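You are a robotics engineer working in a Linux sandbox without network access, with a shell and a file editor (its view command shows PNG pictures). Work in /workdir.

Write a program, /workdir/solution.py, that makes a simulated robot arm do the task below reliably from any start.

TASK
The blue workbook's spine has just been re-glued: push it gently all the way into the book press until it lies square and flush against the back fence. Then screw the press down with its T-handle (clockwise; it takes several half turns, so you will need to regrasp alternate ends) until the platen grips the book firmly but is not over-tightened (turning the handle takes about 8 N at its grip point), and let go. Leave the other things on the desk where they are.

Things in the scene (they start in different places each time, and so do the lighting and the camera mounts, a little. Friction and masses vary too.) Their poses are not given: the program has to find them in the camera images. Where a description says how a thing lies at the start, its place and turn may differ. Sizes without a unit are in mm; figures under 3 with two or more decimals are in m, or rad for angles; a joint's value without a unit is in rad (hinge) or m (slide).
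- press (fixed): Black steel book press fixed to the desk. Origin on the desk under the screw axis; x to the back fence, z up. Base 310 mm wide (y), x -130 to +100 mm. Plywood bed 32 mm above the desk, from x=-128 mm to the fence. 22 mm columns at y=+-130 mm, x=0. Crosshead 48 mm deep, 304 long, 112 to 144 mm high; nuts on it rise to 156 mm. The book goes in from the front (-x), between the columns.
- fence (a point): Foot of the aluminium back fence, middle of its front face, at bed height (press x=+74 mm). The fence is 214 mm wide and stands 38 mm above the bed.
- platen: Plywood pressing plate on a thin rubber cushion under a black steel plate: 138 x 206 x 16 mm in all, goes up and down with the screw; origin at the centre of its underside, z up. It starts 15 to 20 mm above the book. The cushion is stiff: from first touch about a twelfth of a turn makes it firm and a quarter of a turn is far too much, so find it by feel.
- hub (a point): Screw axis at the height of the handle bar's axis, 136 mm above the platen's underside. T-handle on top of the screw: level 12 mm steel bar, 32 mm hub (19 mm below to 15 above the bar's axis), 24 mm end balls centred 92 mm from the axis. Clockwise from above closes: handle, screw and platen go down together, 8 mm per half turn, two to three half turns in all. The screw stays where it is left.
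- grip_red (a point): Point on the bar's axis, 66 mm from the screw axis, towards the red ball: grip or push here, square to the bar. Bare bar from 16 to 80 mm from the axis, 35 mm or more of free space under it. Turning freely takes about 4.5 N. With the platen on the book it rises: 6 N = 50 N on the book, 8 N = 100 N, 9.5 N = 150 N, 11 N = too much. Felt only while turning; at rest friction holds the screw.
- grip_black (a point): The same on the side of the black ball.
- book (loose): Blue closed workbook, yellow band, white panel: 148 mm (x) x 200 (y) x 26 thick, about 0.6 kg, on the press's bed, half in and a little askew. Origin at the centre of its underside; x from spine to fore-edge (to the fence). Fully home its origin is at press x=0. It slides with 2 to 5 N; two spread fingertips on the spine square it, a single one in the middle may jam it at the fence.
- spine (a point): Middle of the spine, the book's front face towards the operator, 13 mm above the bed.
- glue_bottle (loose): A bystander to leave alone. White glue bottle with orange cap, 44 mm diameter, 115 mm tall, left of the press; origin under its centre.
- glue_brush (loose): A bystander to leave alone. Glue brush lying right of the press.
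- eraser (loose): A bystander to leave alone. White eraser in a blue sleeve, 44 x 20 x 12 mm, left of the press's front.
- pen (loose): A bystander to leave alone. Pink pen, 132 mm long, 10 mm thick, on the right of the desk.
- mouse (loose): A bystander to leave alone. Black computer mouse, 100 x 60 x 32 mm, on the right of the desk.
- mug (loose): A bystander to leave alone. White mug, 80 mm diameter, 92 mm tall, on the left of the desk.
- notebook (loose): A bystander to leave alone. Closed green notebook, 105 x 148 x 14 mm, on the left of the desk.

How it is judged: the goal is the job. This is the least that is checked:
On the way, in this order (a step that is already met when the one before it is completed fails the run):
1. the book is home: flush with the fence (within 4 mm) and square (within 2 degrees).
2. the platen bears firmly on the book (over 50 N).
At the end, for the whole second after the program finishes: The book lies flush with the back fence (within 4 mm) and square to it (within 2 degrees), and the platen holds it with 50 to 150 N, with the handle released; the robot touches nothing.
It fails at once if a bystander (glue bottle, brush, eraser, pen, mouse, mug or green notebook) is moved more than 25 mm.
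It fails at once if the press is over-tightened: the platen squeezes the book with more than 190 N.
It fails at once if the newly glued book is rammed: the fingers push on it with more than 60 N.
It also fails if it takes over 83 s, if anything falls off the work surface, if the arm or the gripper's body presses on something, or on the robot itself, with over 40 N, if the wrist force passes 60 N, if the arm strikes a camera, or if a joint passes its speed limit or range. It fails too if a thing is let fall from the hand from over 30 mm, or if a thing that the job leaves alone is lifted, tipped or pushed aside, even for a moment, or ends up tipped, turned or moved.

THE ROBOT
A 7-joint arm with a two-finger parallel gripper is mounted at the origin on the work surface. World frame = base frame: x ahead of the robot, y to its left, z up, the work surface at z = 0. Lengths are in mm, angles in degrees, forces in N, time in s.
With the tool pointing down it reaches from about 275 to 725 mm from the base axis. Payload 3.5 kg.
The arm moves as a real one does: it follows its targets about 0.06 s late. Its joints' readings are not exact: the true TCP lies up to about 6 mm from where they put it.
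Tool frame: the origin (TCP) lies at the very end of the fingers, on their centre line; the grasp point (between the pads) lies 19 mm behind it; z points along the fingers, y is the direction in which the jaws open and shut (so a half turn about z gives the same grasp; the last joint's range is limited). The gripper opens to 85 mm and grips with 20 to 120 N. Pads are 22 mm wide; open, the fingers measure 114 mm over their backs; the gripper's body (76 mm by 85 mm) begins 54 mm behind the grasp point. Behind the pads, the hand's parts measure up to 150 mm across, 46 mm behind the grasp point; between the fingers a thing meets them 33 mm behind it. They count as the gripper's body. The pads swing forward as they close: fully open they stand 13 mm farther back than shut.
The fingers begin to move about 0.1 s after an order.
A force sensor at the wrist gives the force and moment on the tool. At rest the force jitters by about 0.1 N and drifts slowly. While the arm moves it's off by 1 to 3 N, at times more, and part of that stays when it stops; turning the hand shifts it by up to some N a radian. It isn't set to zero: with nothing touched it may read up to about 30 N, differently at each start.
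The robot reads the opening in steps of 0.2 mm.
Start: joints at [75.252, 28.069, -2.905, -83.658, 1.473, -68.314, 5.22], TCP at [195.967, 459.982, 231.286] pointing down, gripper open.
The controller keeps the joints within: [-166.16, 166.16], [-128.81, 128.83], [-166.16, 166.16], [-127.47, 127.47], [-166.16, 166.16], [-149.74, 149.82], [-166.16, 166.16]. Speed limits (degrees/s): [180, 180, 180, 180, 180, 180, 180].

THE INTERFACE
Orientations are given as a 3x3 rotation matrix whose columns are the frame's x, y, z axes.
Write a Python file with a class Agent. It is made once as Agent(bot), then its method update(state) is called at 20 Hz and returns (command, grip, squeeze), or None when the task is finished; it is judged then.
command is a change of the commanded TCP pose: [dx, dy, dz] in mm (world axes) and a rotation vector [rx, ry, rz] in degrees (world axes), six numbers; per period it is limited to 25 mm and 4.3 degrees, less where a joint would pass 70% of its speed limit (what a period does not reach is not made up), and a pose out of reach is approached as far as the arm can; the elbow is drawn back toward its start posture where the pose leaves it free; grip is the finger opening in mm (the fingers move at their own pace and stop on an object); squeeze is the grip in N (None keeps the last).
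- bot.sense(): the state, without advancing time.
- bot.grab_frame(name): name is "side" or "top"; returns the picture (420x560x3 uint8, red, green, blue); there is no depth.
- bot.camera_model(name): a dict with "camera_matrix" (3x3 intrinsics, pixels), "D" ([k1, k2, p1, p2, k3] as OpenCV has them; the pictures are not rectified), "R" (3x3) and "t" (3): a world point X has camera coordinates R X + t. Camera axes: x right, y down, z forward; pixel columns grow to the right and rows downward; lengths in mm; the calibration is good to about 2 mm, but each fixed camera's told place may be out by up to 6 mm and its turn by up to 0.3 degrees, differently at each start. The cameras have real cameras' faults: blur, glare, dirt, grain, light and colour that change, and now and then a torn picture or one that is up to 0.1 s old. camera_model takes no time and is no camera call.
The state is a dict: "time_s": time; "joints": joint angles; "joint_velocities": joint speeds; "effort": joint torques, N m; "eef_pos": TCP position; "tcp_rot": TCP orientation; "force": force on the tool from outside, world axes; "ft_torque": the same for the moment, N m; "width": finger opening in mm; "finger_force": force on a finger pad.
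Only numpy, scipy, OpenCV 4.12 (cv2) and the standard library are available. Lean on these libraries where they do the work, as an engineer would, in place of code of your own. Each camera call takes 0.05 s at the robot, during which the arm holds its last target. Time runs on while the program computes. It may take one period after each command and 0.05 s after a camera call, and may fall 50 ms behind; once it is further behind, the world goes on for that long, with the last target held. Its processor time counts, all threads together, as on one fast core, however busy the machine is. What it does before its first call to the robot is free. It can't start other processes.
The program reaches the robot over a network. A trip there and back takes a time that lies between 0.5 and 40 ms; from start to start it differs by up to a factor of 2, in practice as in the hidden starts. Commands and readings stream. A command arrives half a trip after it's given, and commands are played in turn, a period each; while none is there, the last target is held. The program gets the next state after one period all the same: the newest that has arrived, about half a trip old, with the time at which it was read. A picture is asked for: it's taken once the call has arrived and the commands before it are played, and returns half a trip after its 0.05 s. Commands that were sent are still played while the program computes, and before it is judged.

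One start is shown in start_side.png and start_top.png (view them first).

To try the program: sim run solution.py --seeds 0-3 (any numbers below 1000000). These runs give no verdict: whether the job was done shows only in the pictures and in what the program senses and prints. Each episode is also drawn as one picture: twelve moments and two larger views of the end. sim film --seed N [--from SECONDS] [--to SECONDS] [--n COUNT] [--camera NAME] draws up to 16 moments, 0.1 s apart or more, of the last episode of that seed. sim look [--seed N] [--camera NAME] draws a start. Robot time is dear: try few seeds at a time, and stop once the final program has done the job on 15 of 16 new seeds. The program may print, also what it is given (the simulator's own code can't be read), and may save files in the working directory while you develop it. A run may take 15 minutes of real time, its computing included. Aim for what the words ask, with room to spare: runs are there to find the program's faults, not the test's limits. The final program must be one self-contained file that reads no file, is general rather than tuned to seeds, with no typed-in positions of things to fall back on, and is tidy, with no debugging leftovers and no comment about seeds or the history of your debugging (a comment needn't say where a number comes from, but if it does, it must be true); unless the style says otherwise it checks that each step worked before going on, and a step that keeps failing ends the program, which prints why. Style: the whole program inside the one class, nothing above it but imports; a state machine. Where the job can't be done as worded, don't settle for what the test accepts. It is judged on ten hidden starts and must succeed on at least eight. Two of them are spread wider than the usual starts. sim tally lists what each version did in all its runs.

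View /workdir/start_side.png

View /workdir/start_top.png

```bash
cd /workdir; ls -la; sim --help; sim run --help; sim look --help; sim film --help; nproc
```

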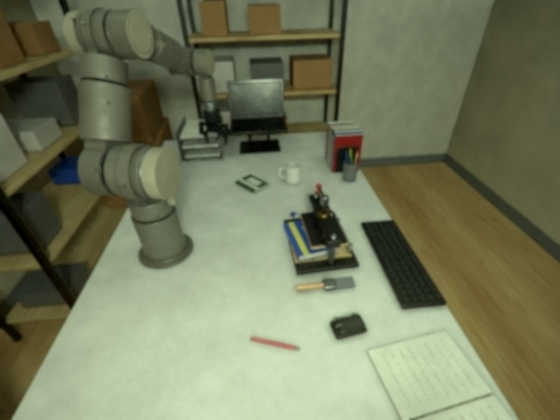

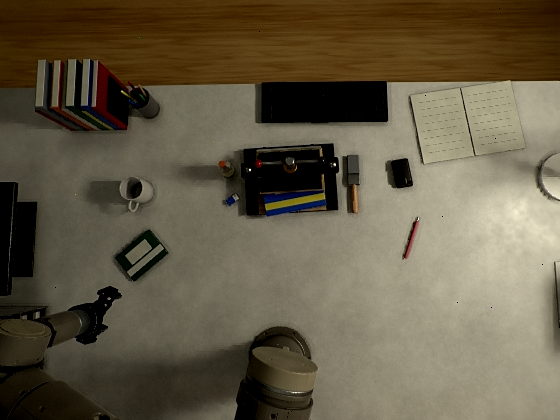

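```text
total 580
drwxr-xr-x  3 agent agent   4096 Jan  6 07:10 .
drwxr-xr-x 23 root  root    4096 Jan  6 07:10 ..
drwxr-xr-x  2 agent agent   4096 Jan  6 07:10 pics
-rw-r--r--  1 agent agent 288764 Jan  1  1970 start_side.png
-rw-r--r--  1 agent agent 289504 Jan  1  1970 start_top.png
usage: sim [-h] {run,look,film,tally} ...

positional arguments:
  {run,look,film,tally}

options:
  -h, --help            show this help message and exit
usage: sim run [-h] [--seeds SEEDS] [--film] program

positional arguments:
  program

options:
  -h, --help     show this help message and exit
  --seeds SEEDS
  --film
usage: sim look [-h] [--seed SEED] [--camera CAMERA]

options:
  -h, --help       show this help message and exit
  --seed SEED
  --camera CAMERA
usage: sim film [-h] [--seed SEED] [--from START] [--to STOP] [--n N]
                [--camera CAMERA]

options:
  -h, --help       show this help message and exit
  --seed SEED
  --from START
  --to STOP
  --n N
  --camera CAMERA
4
```

```bash
cd /workdir; mkdir -p data; cat > probe.py <<'E'
import numpy as np, cv2, pickle, time, os
class Agent:
    def __init__(s, bot):
        s.bot=bot
        d={'state':bot.sense()}
        for n in ('top','side'):
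            d[n]=[bot.grab_frame(n) for _ in range(5)]
            d[n+'_m']=bot.camera_model(n)
        k=len(os.listdir('/workdir/data'))
        pickle.dump(d,open('/workdir/data/%d.pkl'%k,'wb'))
        print(k,d['state'],d['top_m'],d['side_m'])
    def update(s,st): return None
E
time sim run probe.py --seeds 0-0; ls data pics; sim tally; which python python3; python3 -c "import matplotlib"
```

```text
seed 0: ran (1.89 s)
  peaks (forces smoothed over 0.04 s; joint_speed as a share of its limit): {'wrist_N': 0.17, 'joint_speed': 0.0}
  printed:
    0 {'time_s': 0.0, 'joints': array([ 75.25345723,  28.51780233,  -2.80288062, -83.66810531,
             1.53089735, -68.31190852,   5.21975421]), 'joint_velocities': array([-0.09741724,  0.00201031, -0.04962461, -0.05008574,  0.09705995,
            0.29180851,  0.04642302]), 'effort': array([-2.19662118e-01, -6.44062186e+01, -7.44989794e+00,  2.72236061e+01,
           -1.97810657e+00, -5.75032594e-02,  3.06793988e-02]), 'eef_pos': array([194.60353122, 459.62622954, 227.1262452 ]), 'tcp_rot': array([[ 3.90814301e-01,  9.20461707e-01, -3.79843682e-03],
           [ 9.20433290e-01, -3.90832206e-01, -7.26267014e-03],
           [-8.16956120e-03, -6.57852341e-04, -9.99966412e-01]]), 'force': array([  5.34702517,  10.288034  , -17.23316136]), 'ft_torque': array([ 0.25321256, -0.31766653, -0.11421067]), 'finger_force': 0.0, 'width': 85.37400000000001} {'camera_matrix': array([[377.475     ,   0.        , 287.94083333],
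           [  0.        , 377.06666667, 210.025     ],
           [  0.        ,   0.        ,   1.        ]]), 'D': array([-5.457e-02,  6.415e-02,  2.800e-04, -1.000e-05, -2.073e-02]), 'R': array([[-0.00734766, -0.99997091,  0.00204726],
           [-0.99595147,  0.00713466, -0.089609  ],
           [ 0.08959179, -0.00269739, -0.99597492]]), 't': array([ -42.9077327 ,  490.0073327 , 1240.63813672])} {'camera_matrix': array([[306.53,   0.  , 284.54],
           [  0.  , 306.53, 218.32],
           [  0.  ,   0.  ,   1.  ]]), 'D': array([0., 0., 0., 0., 0.]), 'R': array([[ 0.99644974, -0.08386958,  0.00733554],
           [-0.04312069, -0.58325975, -0.81114035],
           [ 0.07230852,  0.80794428, -0.58480554]]), 't': array([-483.47364297,  109.43063489, 1222.46102985])}
1 run
data:
0.pkl

pics:
version 1, probe.py: 1 runs, on seeds 0; peak wrist force 0 N, highest fall 0 mm, largest shift of a thing to be left alone 0 mm
The program as it stands hasn't run.
/bin/python
/bin/python3

real	0m5.458s
user	0m0.019s
sys	0m0.015s
Traceback (most recent call last):
  File "<string>", line 1, in <module>
    import matplotlib
ModuleNotFoundError: No module named 'matplotlib'
```

```bash
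cd /workdir; sed -i "s/print(k,d.*/print(k)/" probe.py; for i in 1 2 3 4 5 6 7 8 9 10 11; do sim run probe.py --seeds $i-$i >/dev/null; done; ls data; cat > v.py <<'E'
import pickle,cv2,numpy as np
for cam in ('top','side'):
  T=[]
  for k in range(12):
    d=pickle.load(open(f'data/{k}.pkl','rb'));m=d[cam+'_m']
    im=np.median(d[cam],0).astype(np.uint8)
    p=m['camera_matrix']@(m['R']@[530,0,60]+m['t']);u,v=(p[:2]/p[2]).astype(int)
    print(cam,k,(-m['R'].T@m['t']).round())
    T.append(cv2.resize(im[v-60:v+60,u-80:u+80,::-1],None,fx=3,fy=3,interpolation=cv2.INTER_CUBIC))
  cv2.imwrite(f'{cam}_all.png',np.vstack([np.hstack(T[i:i+4]) for i in (0,4,8)]))
E
python v.py
```

View /workdir/top_all.png

View /workdir/side_all.png

```text
0.pkl
1.pkl
10.pkl
11.pkl
2.pkl
3.pkl
4.pkl
5.pkl
6.pkl
7.pkl
8.pkl
9.pkl
top 0 [ 377.  -43. 1280.]
top 1 [ 359.  -32. 1301.]
top 2 [ 370.  -16. 1306.]
top 3 [ 384.  -32. 1307.]
top 4 [ 360.  -46. 1304.]
top 5 [ 369.  -21. 1292.]
top 6 [ 396.  -47. 1294.]
top 7 [ 356.  -42. 1285.]
top 8 [ 391.  -24. 1297.]
top 9 [ 369.  -33. 1305.]
top 10 [ 396.  -42. 1311.]
top 11 [ 366.  -41. 1311.]
side 0 [ 398. -964.  807.]
side 1 [ 398. -950.  822.]
side 2 [ 394. -946.  843.]
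side 3 [ 378. -941.  808.]
side 4 [ 413. -977.  836.]
side 5 [ 381. -953.  827.]
side 6 [ 398. -964.  820.]
side 7 [ 380. -969.  828.]
side 8 [ 413. -963.  846.]
side 9 [ 411. -948.  830.]
side 10 [ 415. -946.  846.]
side 11 [ 405. -966.  850.]
```

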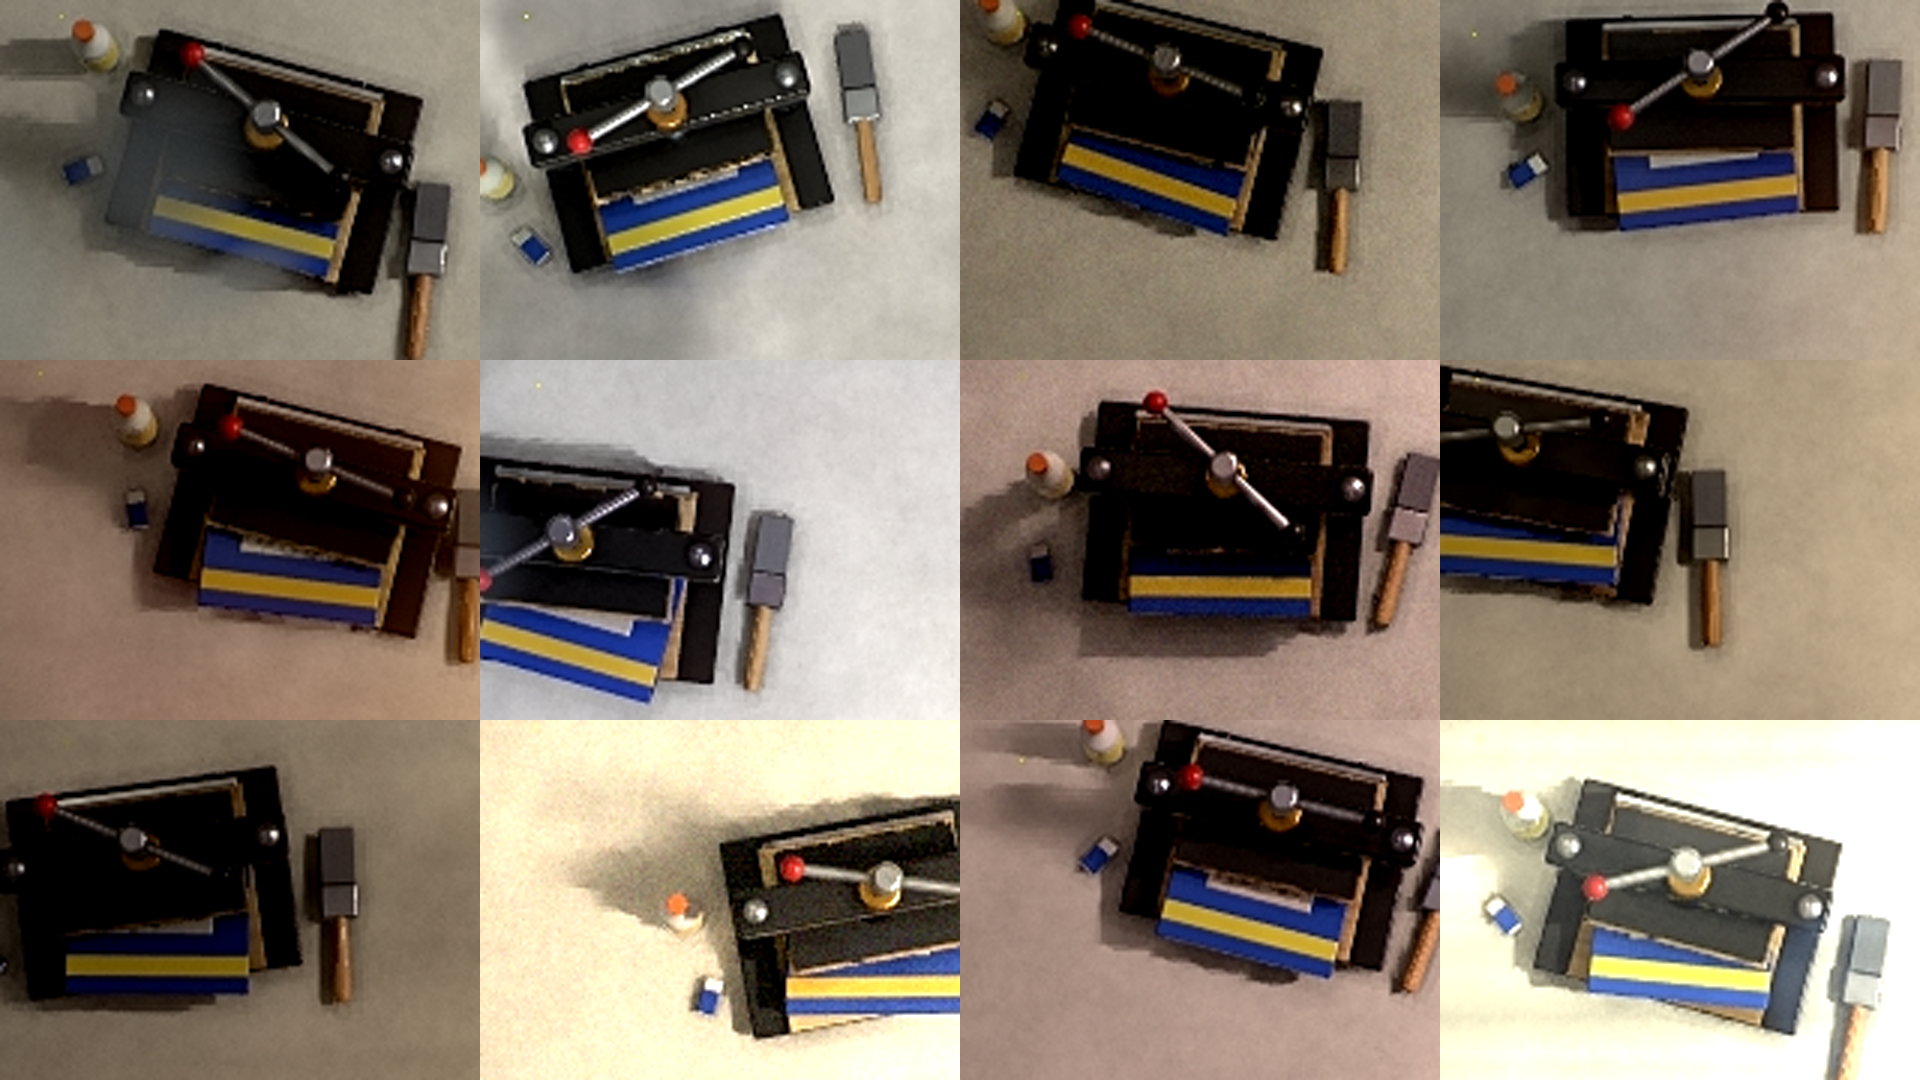

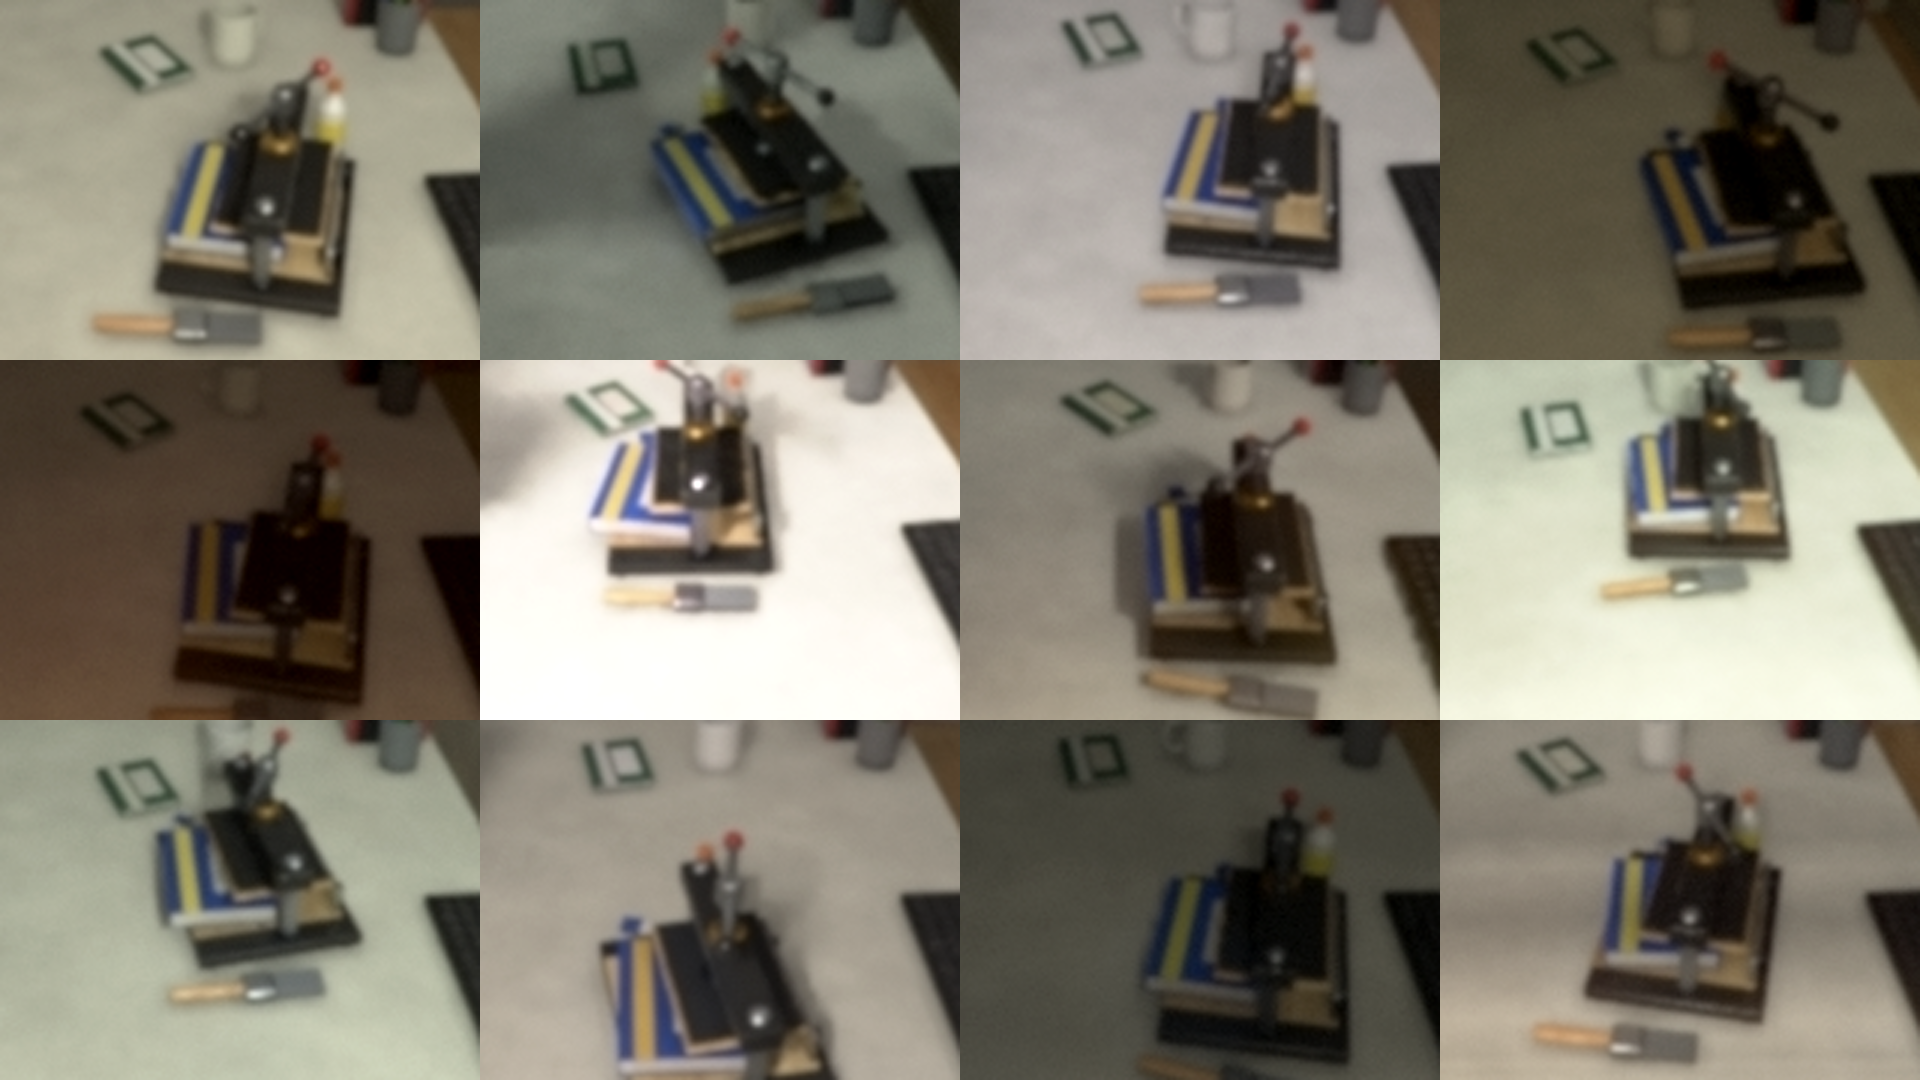

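```bash
cd /workdir; cat > vis.py <<'E'
import pickle,cv2,numpy as np,time,sys
from scipy import ndimage, optimize
class V:
    def project(s,p):
        m=s.cam
        c=p.reshape(-1,3)@m['R'].T+m['t']
        x,y=c[:,0]/c[:,2],c[:,1]/c[:,2]
        k1,k2,p1,p2,k3=m['D'];r=x*x+y*y;g=1+r*(k1+r*(k2+r*k3))
        K=m['camera_matrix']
        return np.c_[K[0,0]*(x*g+2*p1*x*y+p2*(r+2*x*x))+K[0,2],K[1,1]*(y*g+p1*(r+2*y*y)+2*p2*x*y)+K[1,2]]
    def place(s,pose,p):
        c,n=np.cos(np.radians(pose[2])),np.sin(np.radians(pose[2]))
        return p@np.array([[c,n,0],[-n,c,0],[0,0,1]])+[pose[0],pose[1],0]
    def plane(s,im,pose,xs,ys,z):
        X,Y=np.meshgrid(xs,ys,indexing='ij')
        uv=s.project(s.place(pose,np.c_[X.ravel(),Y.ravel(),np.full(X.size,z)])).astype('f4').reshape(*X.shape,2)
        return cv2.remap(im,uv,None,cv2.INTER_CUBIC)
if __name__=='__main__':
  T=[]
  for k in range(12):
    d=pickle.load(open(f'data/{k}.pkl','rb'));v=V();v.cam=d['top_m']
    im=np.median(d['top'],0).astype('f4')
    yb=(im[...,:2].mean(2)-im[...,2])/(im.sum(2)/3+15)
    xs=np.arange(250,750,3.);ys=np.arange(-350,350,3.)
    best=[]
    for a in range(-50,51,4):
        o=v.plane(yb,(0,0,0),xs,ys,58)
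        X,Y=np.meshgrid(np.arange(-30,31)*3.,np.arange(-40,41)*3.,indexing='ij')
        u=X*np.cos(np.radians(a))+Y*np.sin(np.radians(a));w=-X*np.sin(np.radians(a))+Y*np.cos(np.radians(a))
        t=((abs(w)<100)*np.where(abs(u)<12,1,np.where(abs(u)<24,-1,0))).astype('f4')
        r=cv2.matchTemplate(o,t,cv2.TM_CCORR)/abs(t).sum();i,j=np.unravel_index(r.argmax(),r.shape)
        best.append((r.max(),xs[i+30],ys[j+40],a))
    b=max(best);print(k,b)
    T.append(np.clip(255*(np.clip(v.plane(im,b[1:],np.arange(280,-80,-1.),np.arange(220,-220,-1.),58),0,255)/255)**.7,0,255)[...,::-1].astype('u1'))
    if k in(1,3,5):print(v.plane(yb,b[1:],np.arange(-40,50,2.),np.arange(-80,80,2.),58).mean(1).round(2))
  cv2.imwrite('o.png',np.vstack([np.hstack(T[i:i+4]) for i in (0,4,8)]))
E
python vis.py
```

View /workdir/o.png

```text
0 (np.float32(0.4600646), np.float64(481.0), np.float64(-5.0), -14)
1 (np.float32(0.69135284), np.float64(487.0), np.float64(31.0), 14)
[ 0.03  0.01 -0.03 -0.09 -0.15 -0.29 -0.62 -0.96 -1.07 -1.06 -1.06 -1.04
 -0.92 -0.62 -0.2   0.14  0.39  0.6   0.75  0.83  0.85  0.84  0.78  0.67
  0.51  0.3  -0.05 -0.48 -0.83 -0.99 -1.05 -1.07 -1.07 -1.09 -1.14 -1.17
 -1.04 -0.75 -0.47 -0.32 -0.25 -0.14  0.05  0.19  0.29]
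2 (np.float32(0.94617635), np.float64(532.0), np.float64(61.0), -18)
3 (np.float32(0.65704), np.float64(517.0), np.float64(-26.0), 6)
[ 0.14  0.12  0.09  0.02 -0.18 -0.49 -0.74 -0.84 -0.88 -0.9  -0.89 -0.83
 -0.64 -0.29  0.09  0.38  0.58  0.75  0.87  0.93  0.94  0.92  0.85  0.72
  0.55  0.34  0.02 -0.38 -0.69 -0.84 -0.9  -0.91 -0.91 -0.93 -0.95 -0.93
 -0.79 -0.55 -0.32 -0.17 -0.08  0.03  0.14  0.26  0.37]
4 (np.float32(0.6664641), np.float64(481.0), np.float64(-50.0), -6)
5 (np.float32(0.73698366), np.float64(412.0), np.float64(172.0), -18)
[-0.   -0.01 -0.03 -0.07 -0.2  -0.49 -0.87 -1.11 -1.18 -1.19 -1.19 -1.16
 -1.   -0.66 -0.22  0.16  0.43  0.62  0.75  0.81  0.83  0.8   0.74  0.61
  0.41  0.12 -0.32 -0.78 -1.08 -1.2  -1.24 -1.26 -1.26 -1.25 -1.22 -1.13
 -0.91 -0.59 -0.31 -0.16 -0.11 -0.09 -0.09 -0.1  -0.11]
6 (np.float32(0.7224651), np.float64(484.0), np.float64(-20.0), -2)
7 (np.float32(0.7378219), np.float64(514.0), np.float64(172.0), -2)
8 (np.float32(0.9411268), np.float64(460.0), np.float64(91.0), 2)
9 (np.float32(0.46886435), np.float64(433.0), np.float64(-164.0), -2)
10 (np.float32(0.7356542), np.float64(502.0), np.float64(-47.0), -14)
11 (np.float32(0.46379712), np.float64(451.0), np.float64(7.0), -6)
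```

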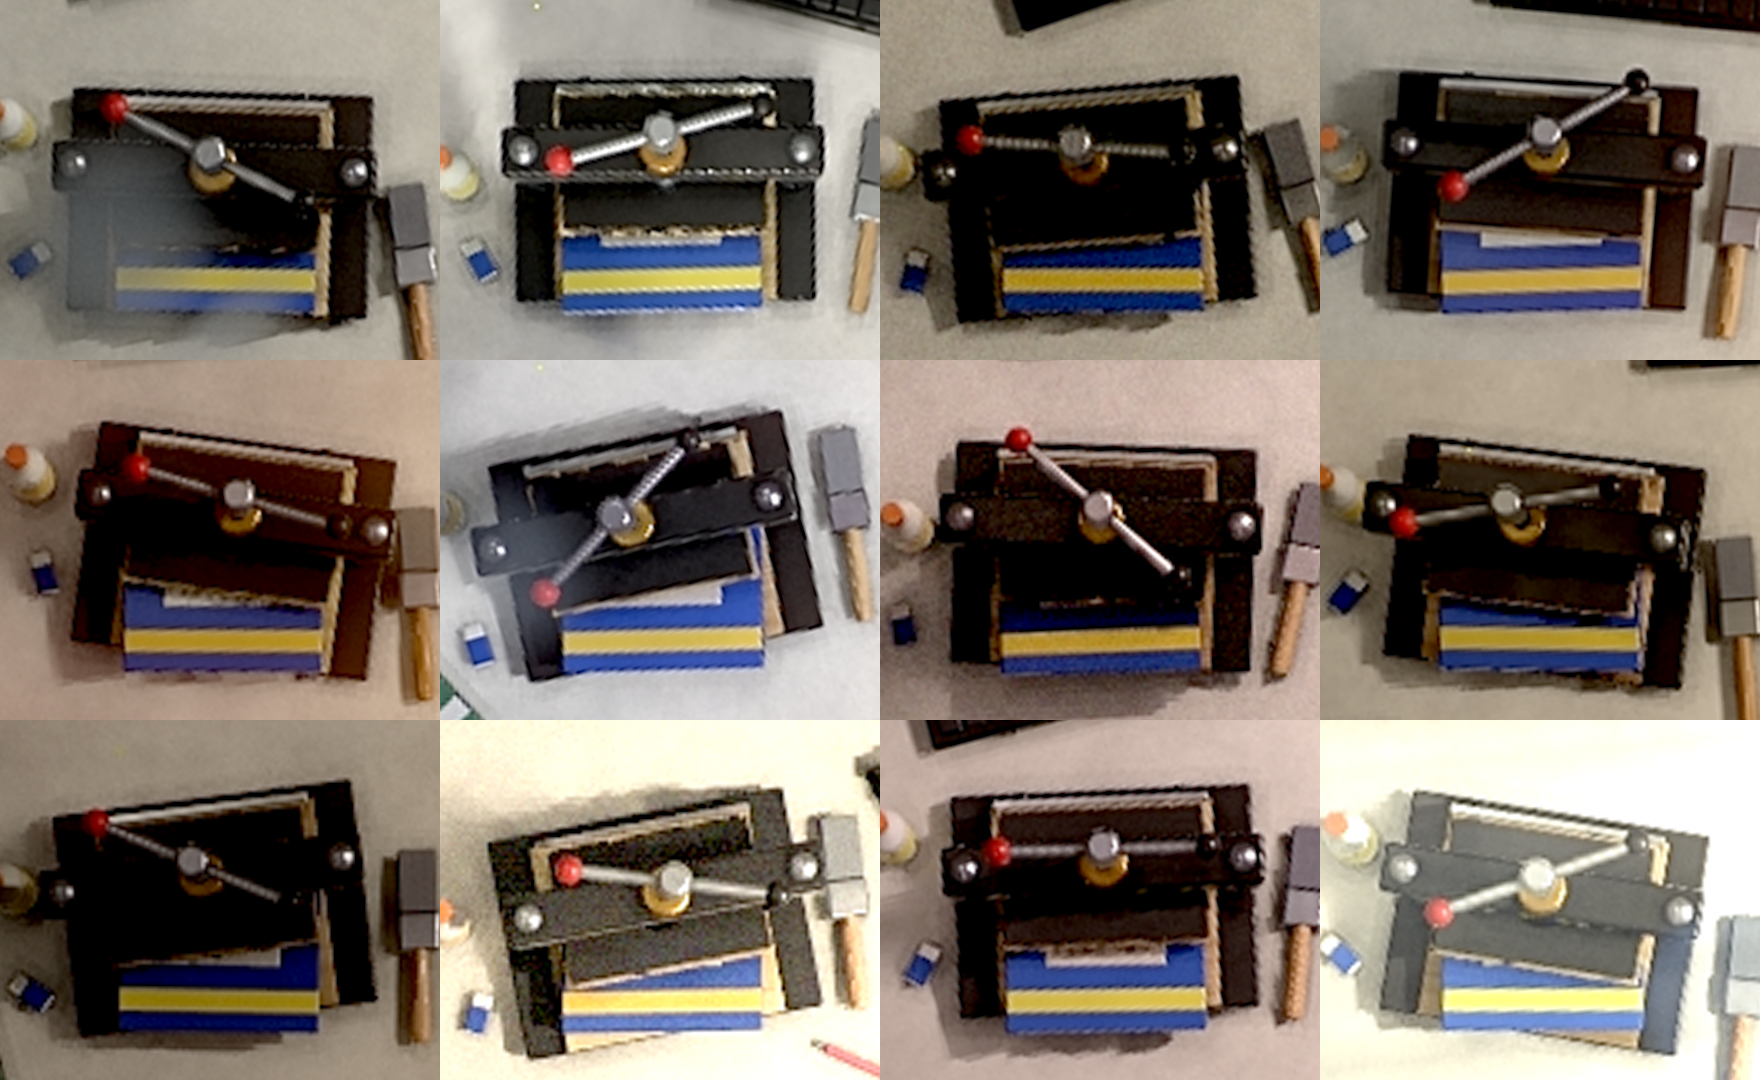

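```bash
cd /workdir; cat > solution.py <<'E'
import cv2
import numpy as np
from scipy import ndimage, optimize
from scipy.spatial.transform import Rotation


class Agent:
    """Pushes the book home in the press, then screws the platen down by feel."""

    DT = 0.05
    BED_Z = 32.0
    BOOK_TOP_Z = 58.0
    SPINE_HOME_X = -74.0
    BAND_TO_SPINE = 30.0
    BAR_START_Z = 211.5

    def __init__(self, bot):
        self.bot = bot
        self.camera = bot.camera_model("top")

    # ---- vision ----

    @staticmethod
    def place(poses, points):
        """World positions of body points for one or many planar poses (x, y, yaw)."""
        poses = np.asarray(poses, float)[..., None, :]
        c, s = np.cos(np.radians(poses[..., 2])), np.sin(np.radians(poses[..., 2]))
        x, y, z = np.asarray(points, float).T
        return np.stack([poses[..., 0] + c * x - s * y, poses[..., 1] + s * x + c * y, z + 0 * c], -1)

    @staticmethod
    def grid(*axes):
        return np.stack(np.meshgrid(*axes, indexing="ij"), -1).reshape(-1, len(axes)).astype(float)

    @staticmethod
    def ring(x, y, z, radius):
        a = np.arange(8) * np.pi / 4
        return np.c_[x + radius * np.cos(a), y + radius * np.sin(a), np.full(8, z)]

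    def rectify(self):
        """Median of a few top pictures without lens distortion, as three feature maps."""
        picture = np.median([self.bot.grab_frame("top") for _ in range(5)], axis=0).astype(np.float32)
        picture = cv2.undistort(picture, self.camera["camera_matrix"], self.camera["D"])
        r, g, b = cv2.split(cv2.GaussianBlur(picture, (0, 0), 0.6))
        level = (r + g + b) / 3 + 15
        return np.log(level), ((r + g) / 2 - b) / level, (r - np.maximum(g, b)) / level

    def sample(self, image, points):
        pixels = (points @ self.camera["R"].T + self.camera["t"]) @ self.camera["camera_matrix"].T
        rows, columns = pixels[..., 1] / pixels[..., 2], pixels[..., 0] / pixels[..., 2]
        return ndimage.map_coordinates(image, [rows, columns], order=1, mode="nearest")

    def contrast(self, image, poses, high, low):
        """How well pairs of body points fall on a high and a low value, from -1 to 1."""
        step = self.sample(image, self.place(poses, high)) - self.sample(image, self.place(poses, low))
        return np.tanh(step).mean(-1)

    def fit(self, image, candidates, pairs, gap):
        """Best candidate pose for point pairs `gap` astride the edges, refined with closer pairs."""
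        pose = candidates[np.argmax(self.contrast(image, candidates, *pairs(gap)))]
        for model in (pairs(gap), pairs(3.0)):
            found = optimize.minimize(
                lambda p: -self.contrast(image, p, *model), pose, method="Nelder-Mead",
                options={"initial_simplex": pose + np.vstack([np.zeros(3), np.diag([3, 3, 1.5])]),
                         "xatol": 0.05})
            pose = found.x
        return pose, -found.fun

    def band_pairs(self, gap):
        """Points in the book's yellow band, and their partners on the blue or beyond its ends."""
        sides = self.grid([-1, 1], np.linspace(-90, 90, 7), [self.BOOK_TOP_Z])
        ends = self.grid([-5, 5], [-1, 1], [self.BOOK_TOP_Z])
        covers = self.grid([-24, -18], [-1, 1], [self.BOOK_TOP_Z])
        high = [sides * [12 - gap, 1, 1], ends * [1, 100 - gap, 1], covers * [1, 100 + gap, 1]]
        low = [sides * [12 + gap, 1, 1], ends * [1, 100 + gap, 1], covers * [1, 100 - gap, 1]]
        return np.vstack(high), np.vstack(low)

    def press_pairs(self, gap):
        """Points on the desk and on the bright nuts and hub, and their partners on black steel."""
        sides = self.grid([-120, -100, -80, -60, -40, 55, 72, 90], [-155, 155], [15])
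        back = self.grid([100], np.linspace(-145, 145, 12), [15])
        front = self.grid([-130], [-148, -138, 138, 148], [15])
        edge = np.vstack([sides, back, front])
        outward = np.vstack([np.sign(sides) * [0, 1, 0], np.sign(back) * [1, 0, 0], np.sign(front) * [1, 0, 0]])
        high, low = [edge + gap * outward], [edge - gap * outward]
        for y, z, radius in ((-130, 152, 11), (130, 152, 11), (0, self.BAR_START_Z + 12, 15)):
            high.append(self.ring(0, y, z, radius - gap))
            low.append(self.ring(0, y, z, radius + gap))
        return np.vstack(high), np.vstack(low)

    def find_bar(self, light, red, press):
        """Bearing of the handle's red end: a bright bar with a red ball on it."""
        bearings = np.arange(0.0, 360.0)
        poses = self.grid([press[0]], [press[1]], bearings)
        z = self.BAR_START_Z
        bar = self.grid(np.r_[-75:-29:9, 30:76:9], [-1, 1], [z])
        ridge = self.contrast(light, poses, bar * [1, 1.5, 1], bar * [1, 10, 1])
        ball = self.contrast(red, poses, self.ring(92, 0, z, 6), self.ring(92, 0, z, 18))
        best = np.argmax(ridge + ball)
        return bearings[best], ridge[best], ball[best]

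    def survey(self):
        light, yellow, red = self.rectify()
        spots = self.grid(np.arange(280, 680, 8), np.arange(-320, 321, 20), np.arange(-48, 49, 6))
        band, band_score = self.fit(yellow, spots, self.band_pairs, 8.0)
        nearby = self.grid(np.arange(50, 150, 7), np.arange(-56, 57, 7), np.arange(-27, 28, 3))
        spots = self.place(band, nearby) + [0, 0, band[2]]
        press, press_score = self.fit(light, spots, self.press_pairs, 7.0)
        return band,band_score,press,press_score,self.find_bar(light,red,press)
E
cat > tv.py <<'E'
import pickle,cv2,numpy as np,time,os,sys
from solution import Agent
class B:
    def __init__(s,d): s.d=d;s.i=0
    def camera_model(s,n): return s.d[n+'_m']
    def sense(s): return s.d['state']
    def grab_frame(s,n): s.i+=1;return s.d[n][s.i%5]
T=[]
np.set_printoptions(precision=2,suppress=True)
for k in range(12):
    d=pickle.load(open(f'data/{k}.pkl','rb'));a=Agent(B(d));t=time.time()
    band,bs,press,ps,bar=a.survey()
    from scipy.spatial.transform import Rotation as R
    rel=R.from_euler('z',-press[2],degrees=True).apply(np.r_[band[:2]-press[:2],0])
    print(k,band,round(bs,2),press,round(ps,2),np.array(bar),rel[:2],round(band[2]-press[2],1),round(time.time()-t,2))
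    m=d['top_m'];im=cv2.resize(np.median(d['top'],0).astype('u1')[...,::-1],None,fx=4,fy=4,interpolation=cv2.INTER_CUBIC)
    pr=lambda P:((cv2.projectPoints(P,cv2.Rodrigues(m['R'])[0],m['t'],m['camera_matrix'],m['D'])[0][:,0]+.5)*4-.5).round().astype(int)
    for P in (a.place(press,[[-130,-155,15],[100,-155,15],[100,155,15],[-130,155,15]]),a.place(press,[[0,-130,152],[0,130,152]]),a.place(band,[[-30,-100,58],[12,-100,58],[12,100,58],[-30,100,58]]),a.place([*press[:2],bar[0]],[[0,0,211],[92,0,211]])):
        cv2.polylines(im,[pr(P)],True,(0,255,0),1)
    u,v=pr(a.place(press,[[-20,0,60]]))[0];T.append(im[v-180:v+180,u-240:u+240])
cv2.imwrite('o.png',np.vstack([np.hstack(T[i:i+4]) for i in (0,4,8)]))
E
python tv.py
```

View /workdir/o.png

```text
0 [483.54   1.05 -14.52] 0.43 [576.72 -26.67 -15.89] 0.65 [50.    0.85  0.88] [-97.2    1.15] 1.4 0.21
1 [486.98  32.45  15.58] 0.57 [597.62  54.83  14.46] 0.69 [120.     0.89   0.81] [-112.72    5.96] 1.1 0.16
2 [532.39  60.4  -18.11] 0.68 [632.46  35.5  -13.43] 0.71 [69.   0.8  0.9] [-103.12    0.98] -4.7 0.15
3 [516.09 -23.53   7.57] 0.56 [629.   -17.75   2.26] 0.71 [124.     0.83   0.81] [-113.05   -1.33] 5.3 0.15
4 [480.39 -51.4   -5.84] 0.55 [590.24 -77.48 -13.85] 0.63 [67.    0.83  0.79] [-112.91   -0.96] 8.0 0.16
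5 [412.27 174.08 -16.5 ] 0.64 [521.99 150.91  -7.22] 0.66 [119.     0.79   0.66] [-111.77    9.21] -9.3 0.15
6 [483.86 -17.85  -0.02] 0.62 [589.34 -26.48  -3.78] 0.75 [48.    0.88  0.89] [-105.82    1.67] 3.8 0.15
7 [515.73 174.8   -2.78] 0.61 [615.01 168.66  -8.82] 0.69 [97.    0.81  0.88] [-99.05  -9.15] 6.0 0.16
8 [459.73  93.55   1.13] 0.71 [571.85 105.25   9.09] 0.68 [70.   0.7  0.9] [-112.56    6.15] -8.0 0.16
9 [ 431.97 -161.22   -1.36] 0.47 [ 529.05 -163.31    8.56] 0.73 [82.    0.83  0.68] [-95.69  16.51] -9.9 0.17
10 [501.7  -48.28 -13.18] 0.62 [618.28 -80.48 -11.57] 0.71 [78.    0.89  0.83] [-120.67    8.16] -1.6 0.17
11 [451.67   8.61  -5.51] 0.43 [547.58  -7.8  -15.15] 0.51 [103.     0.68   0.59] [-96.87  -9.24] 9.6 0.16
```

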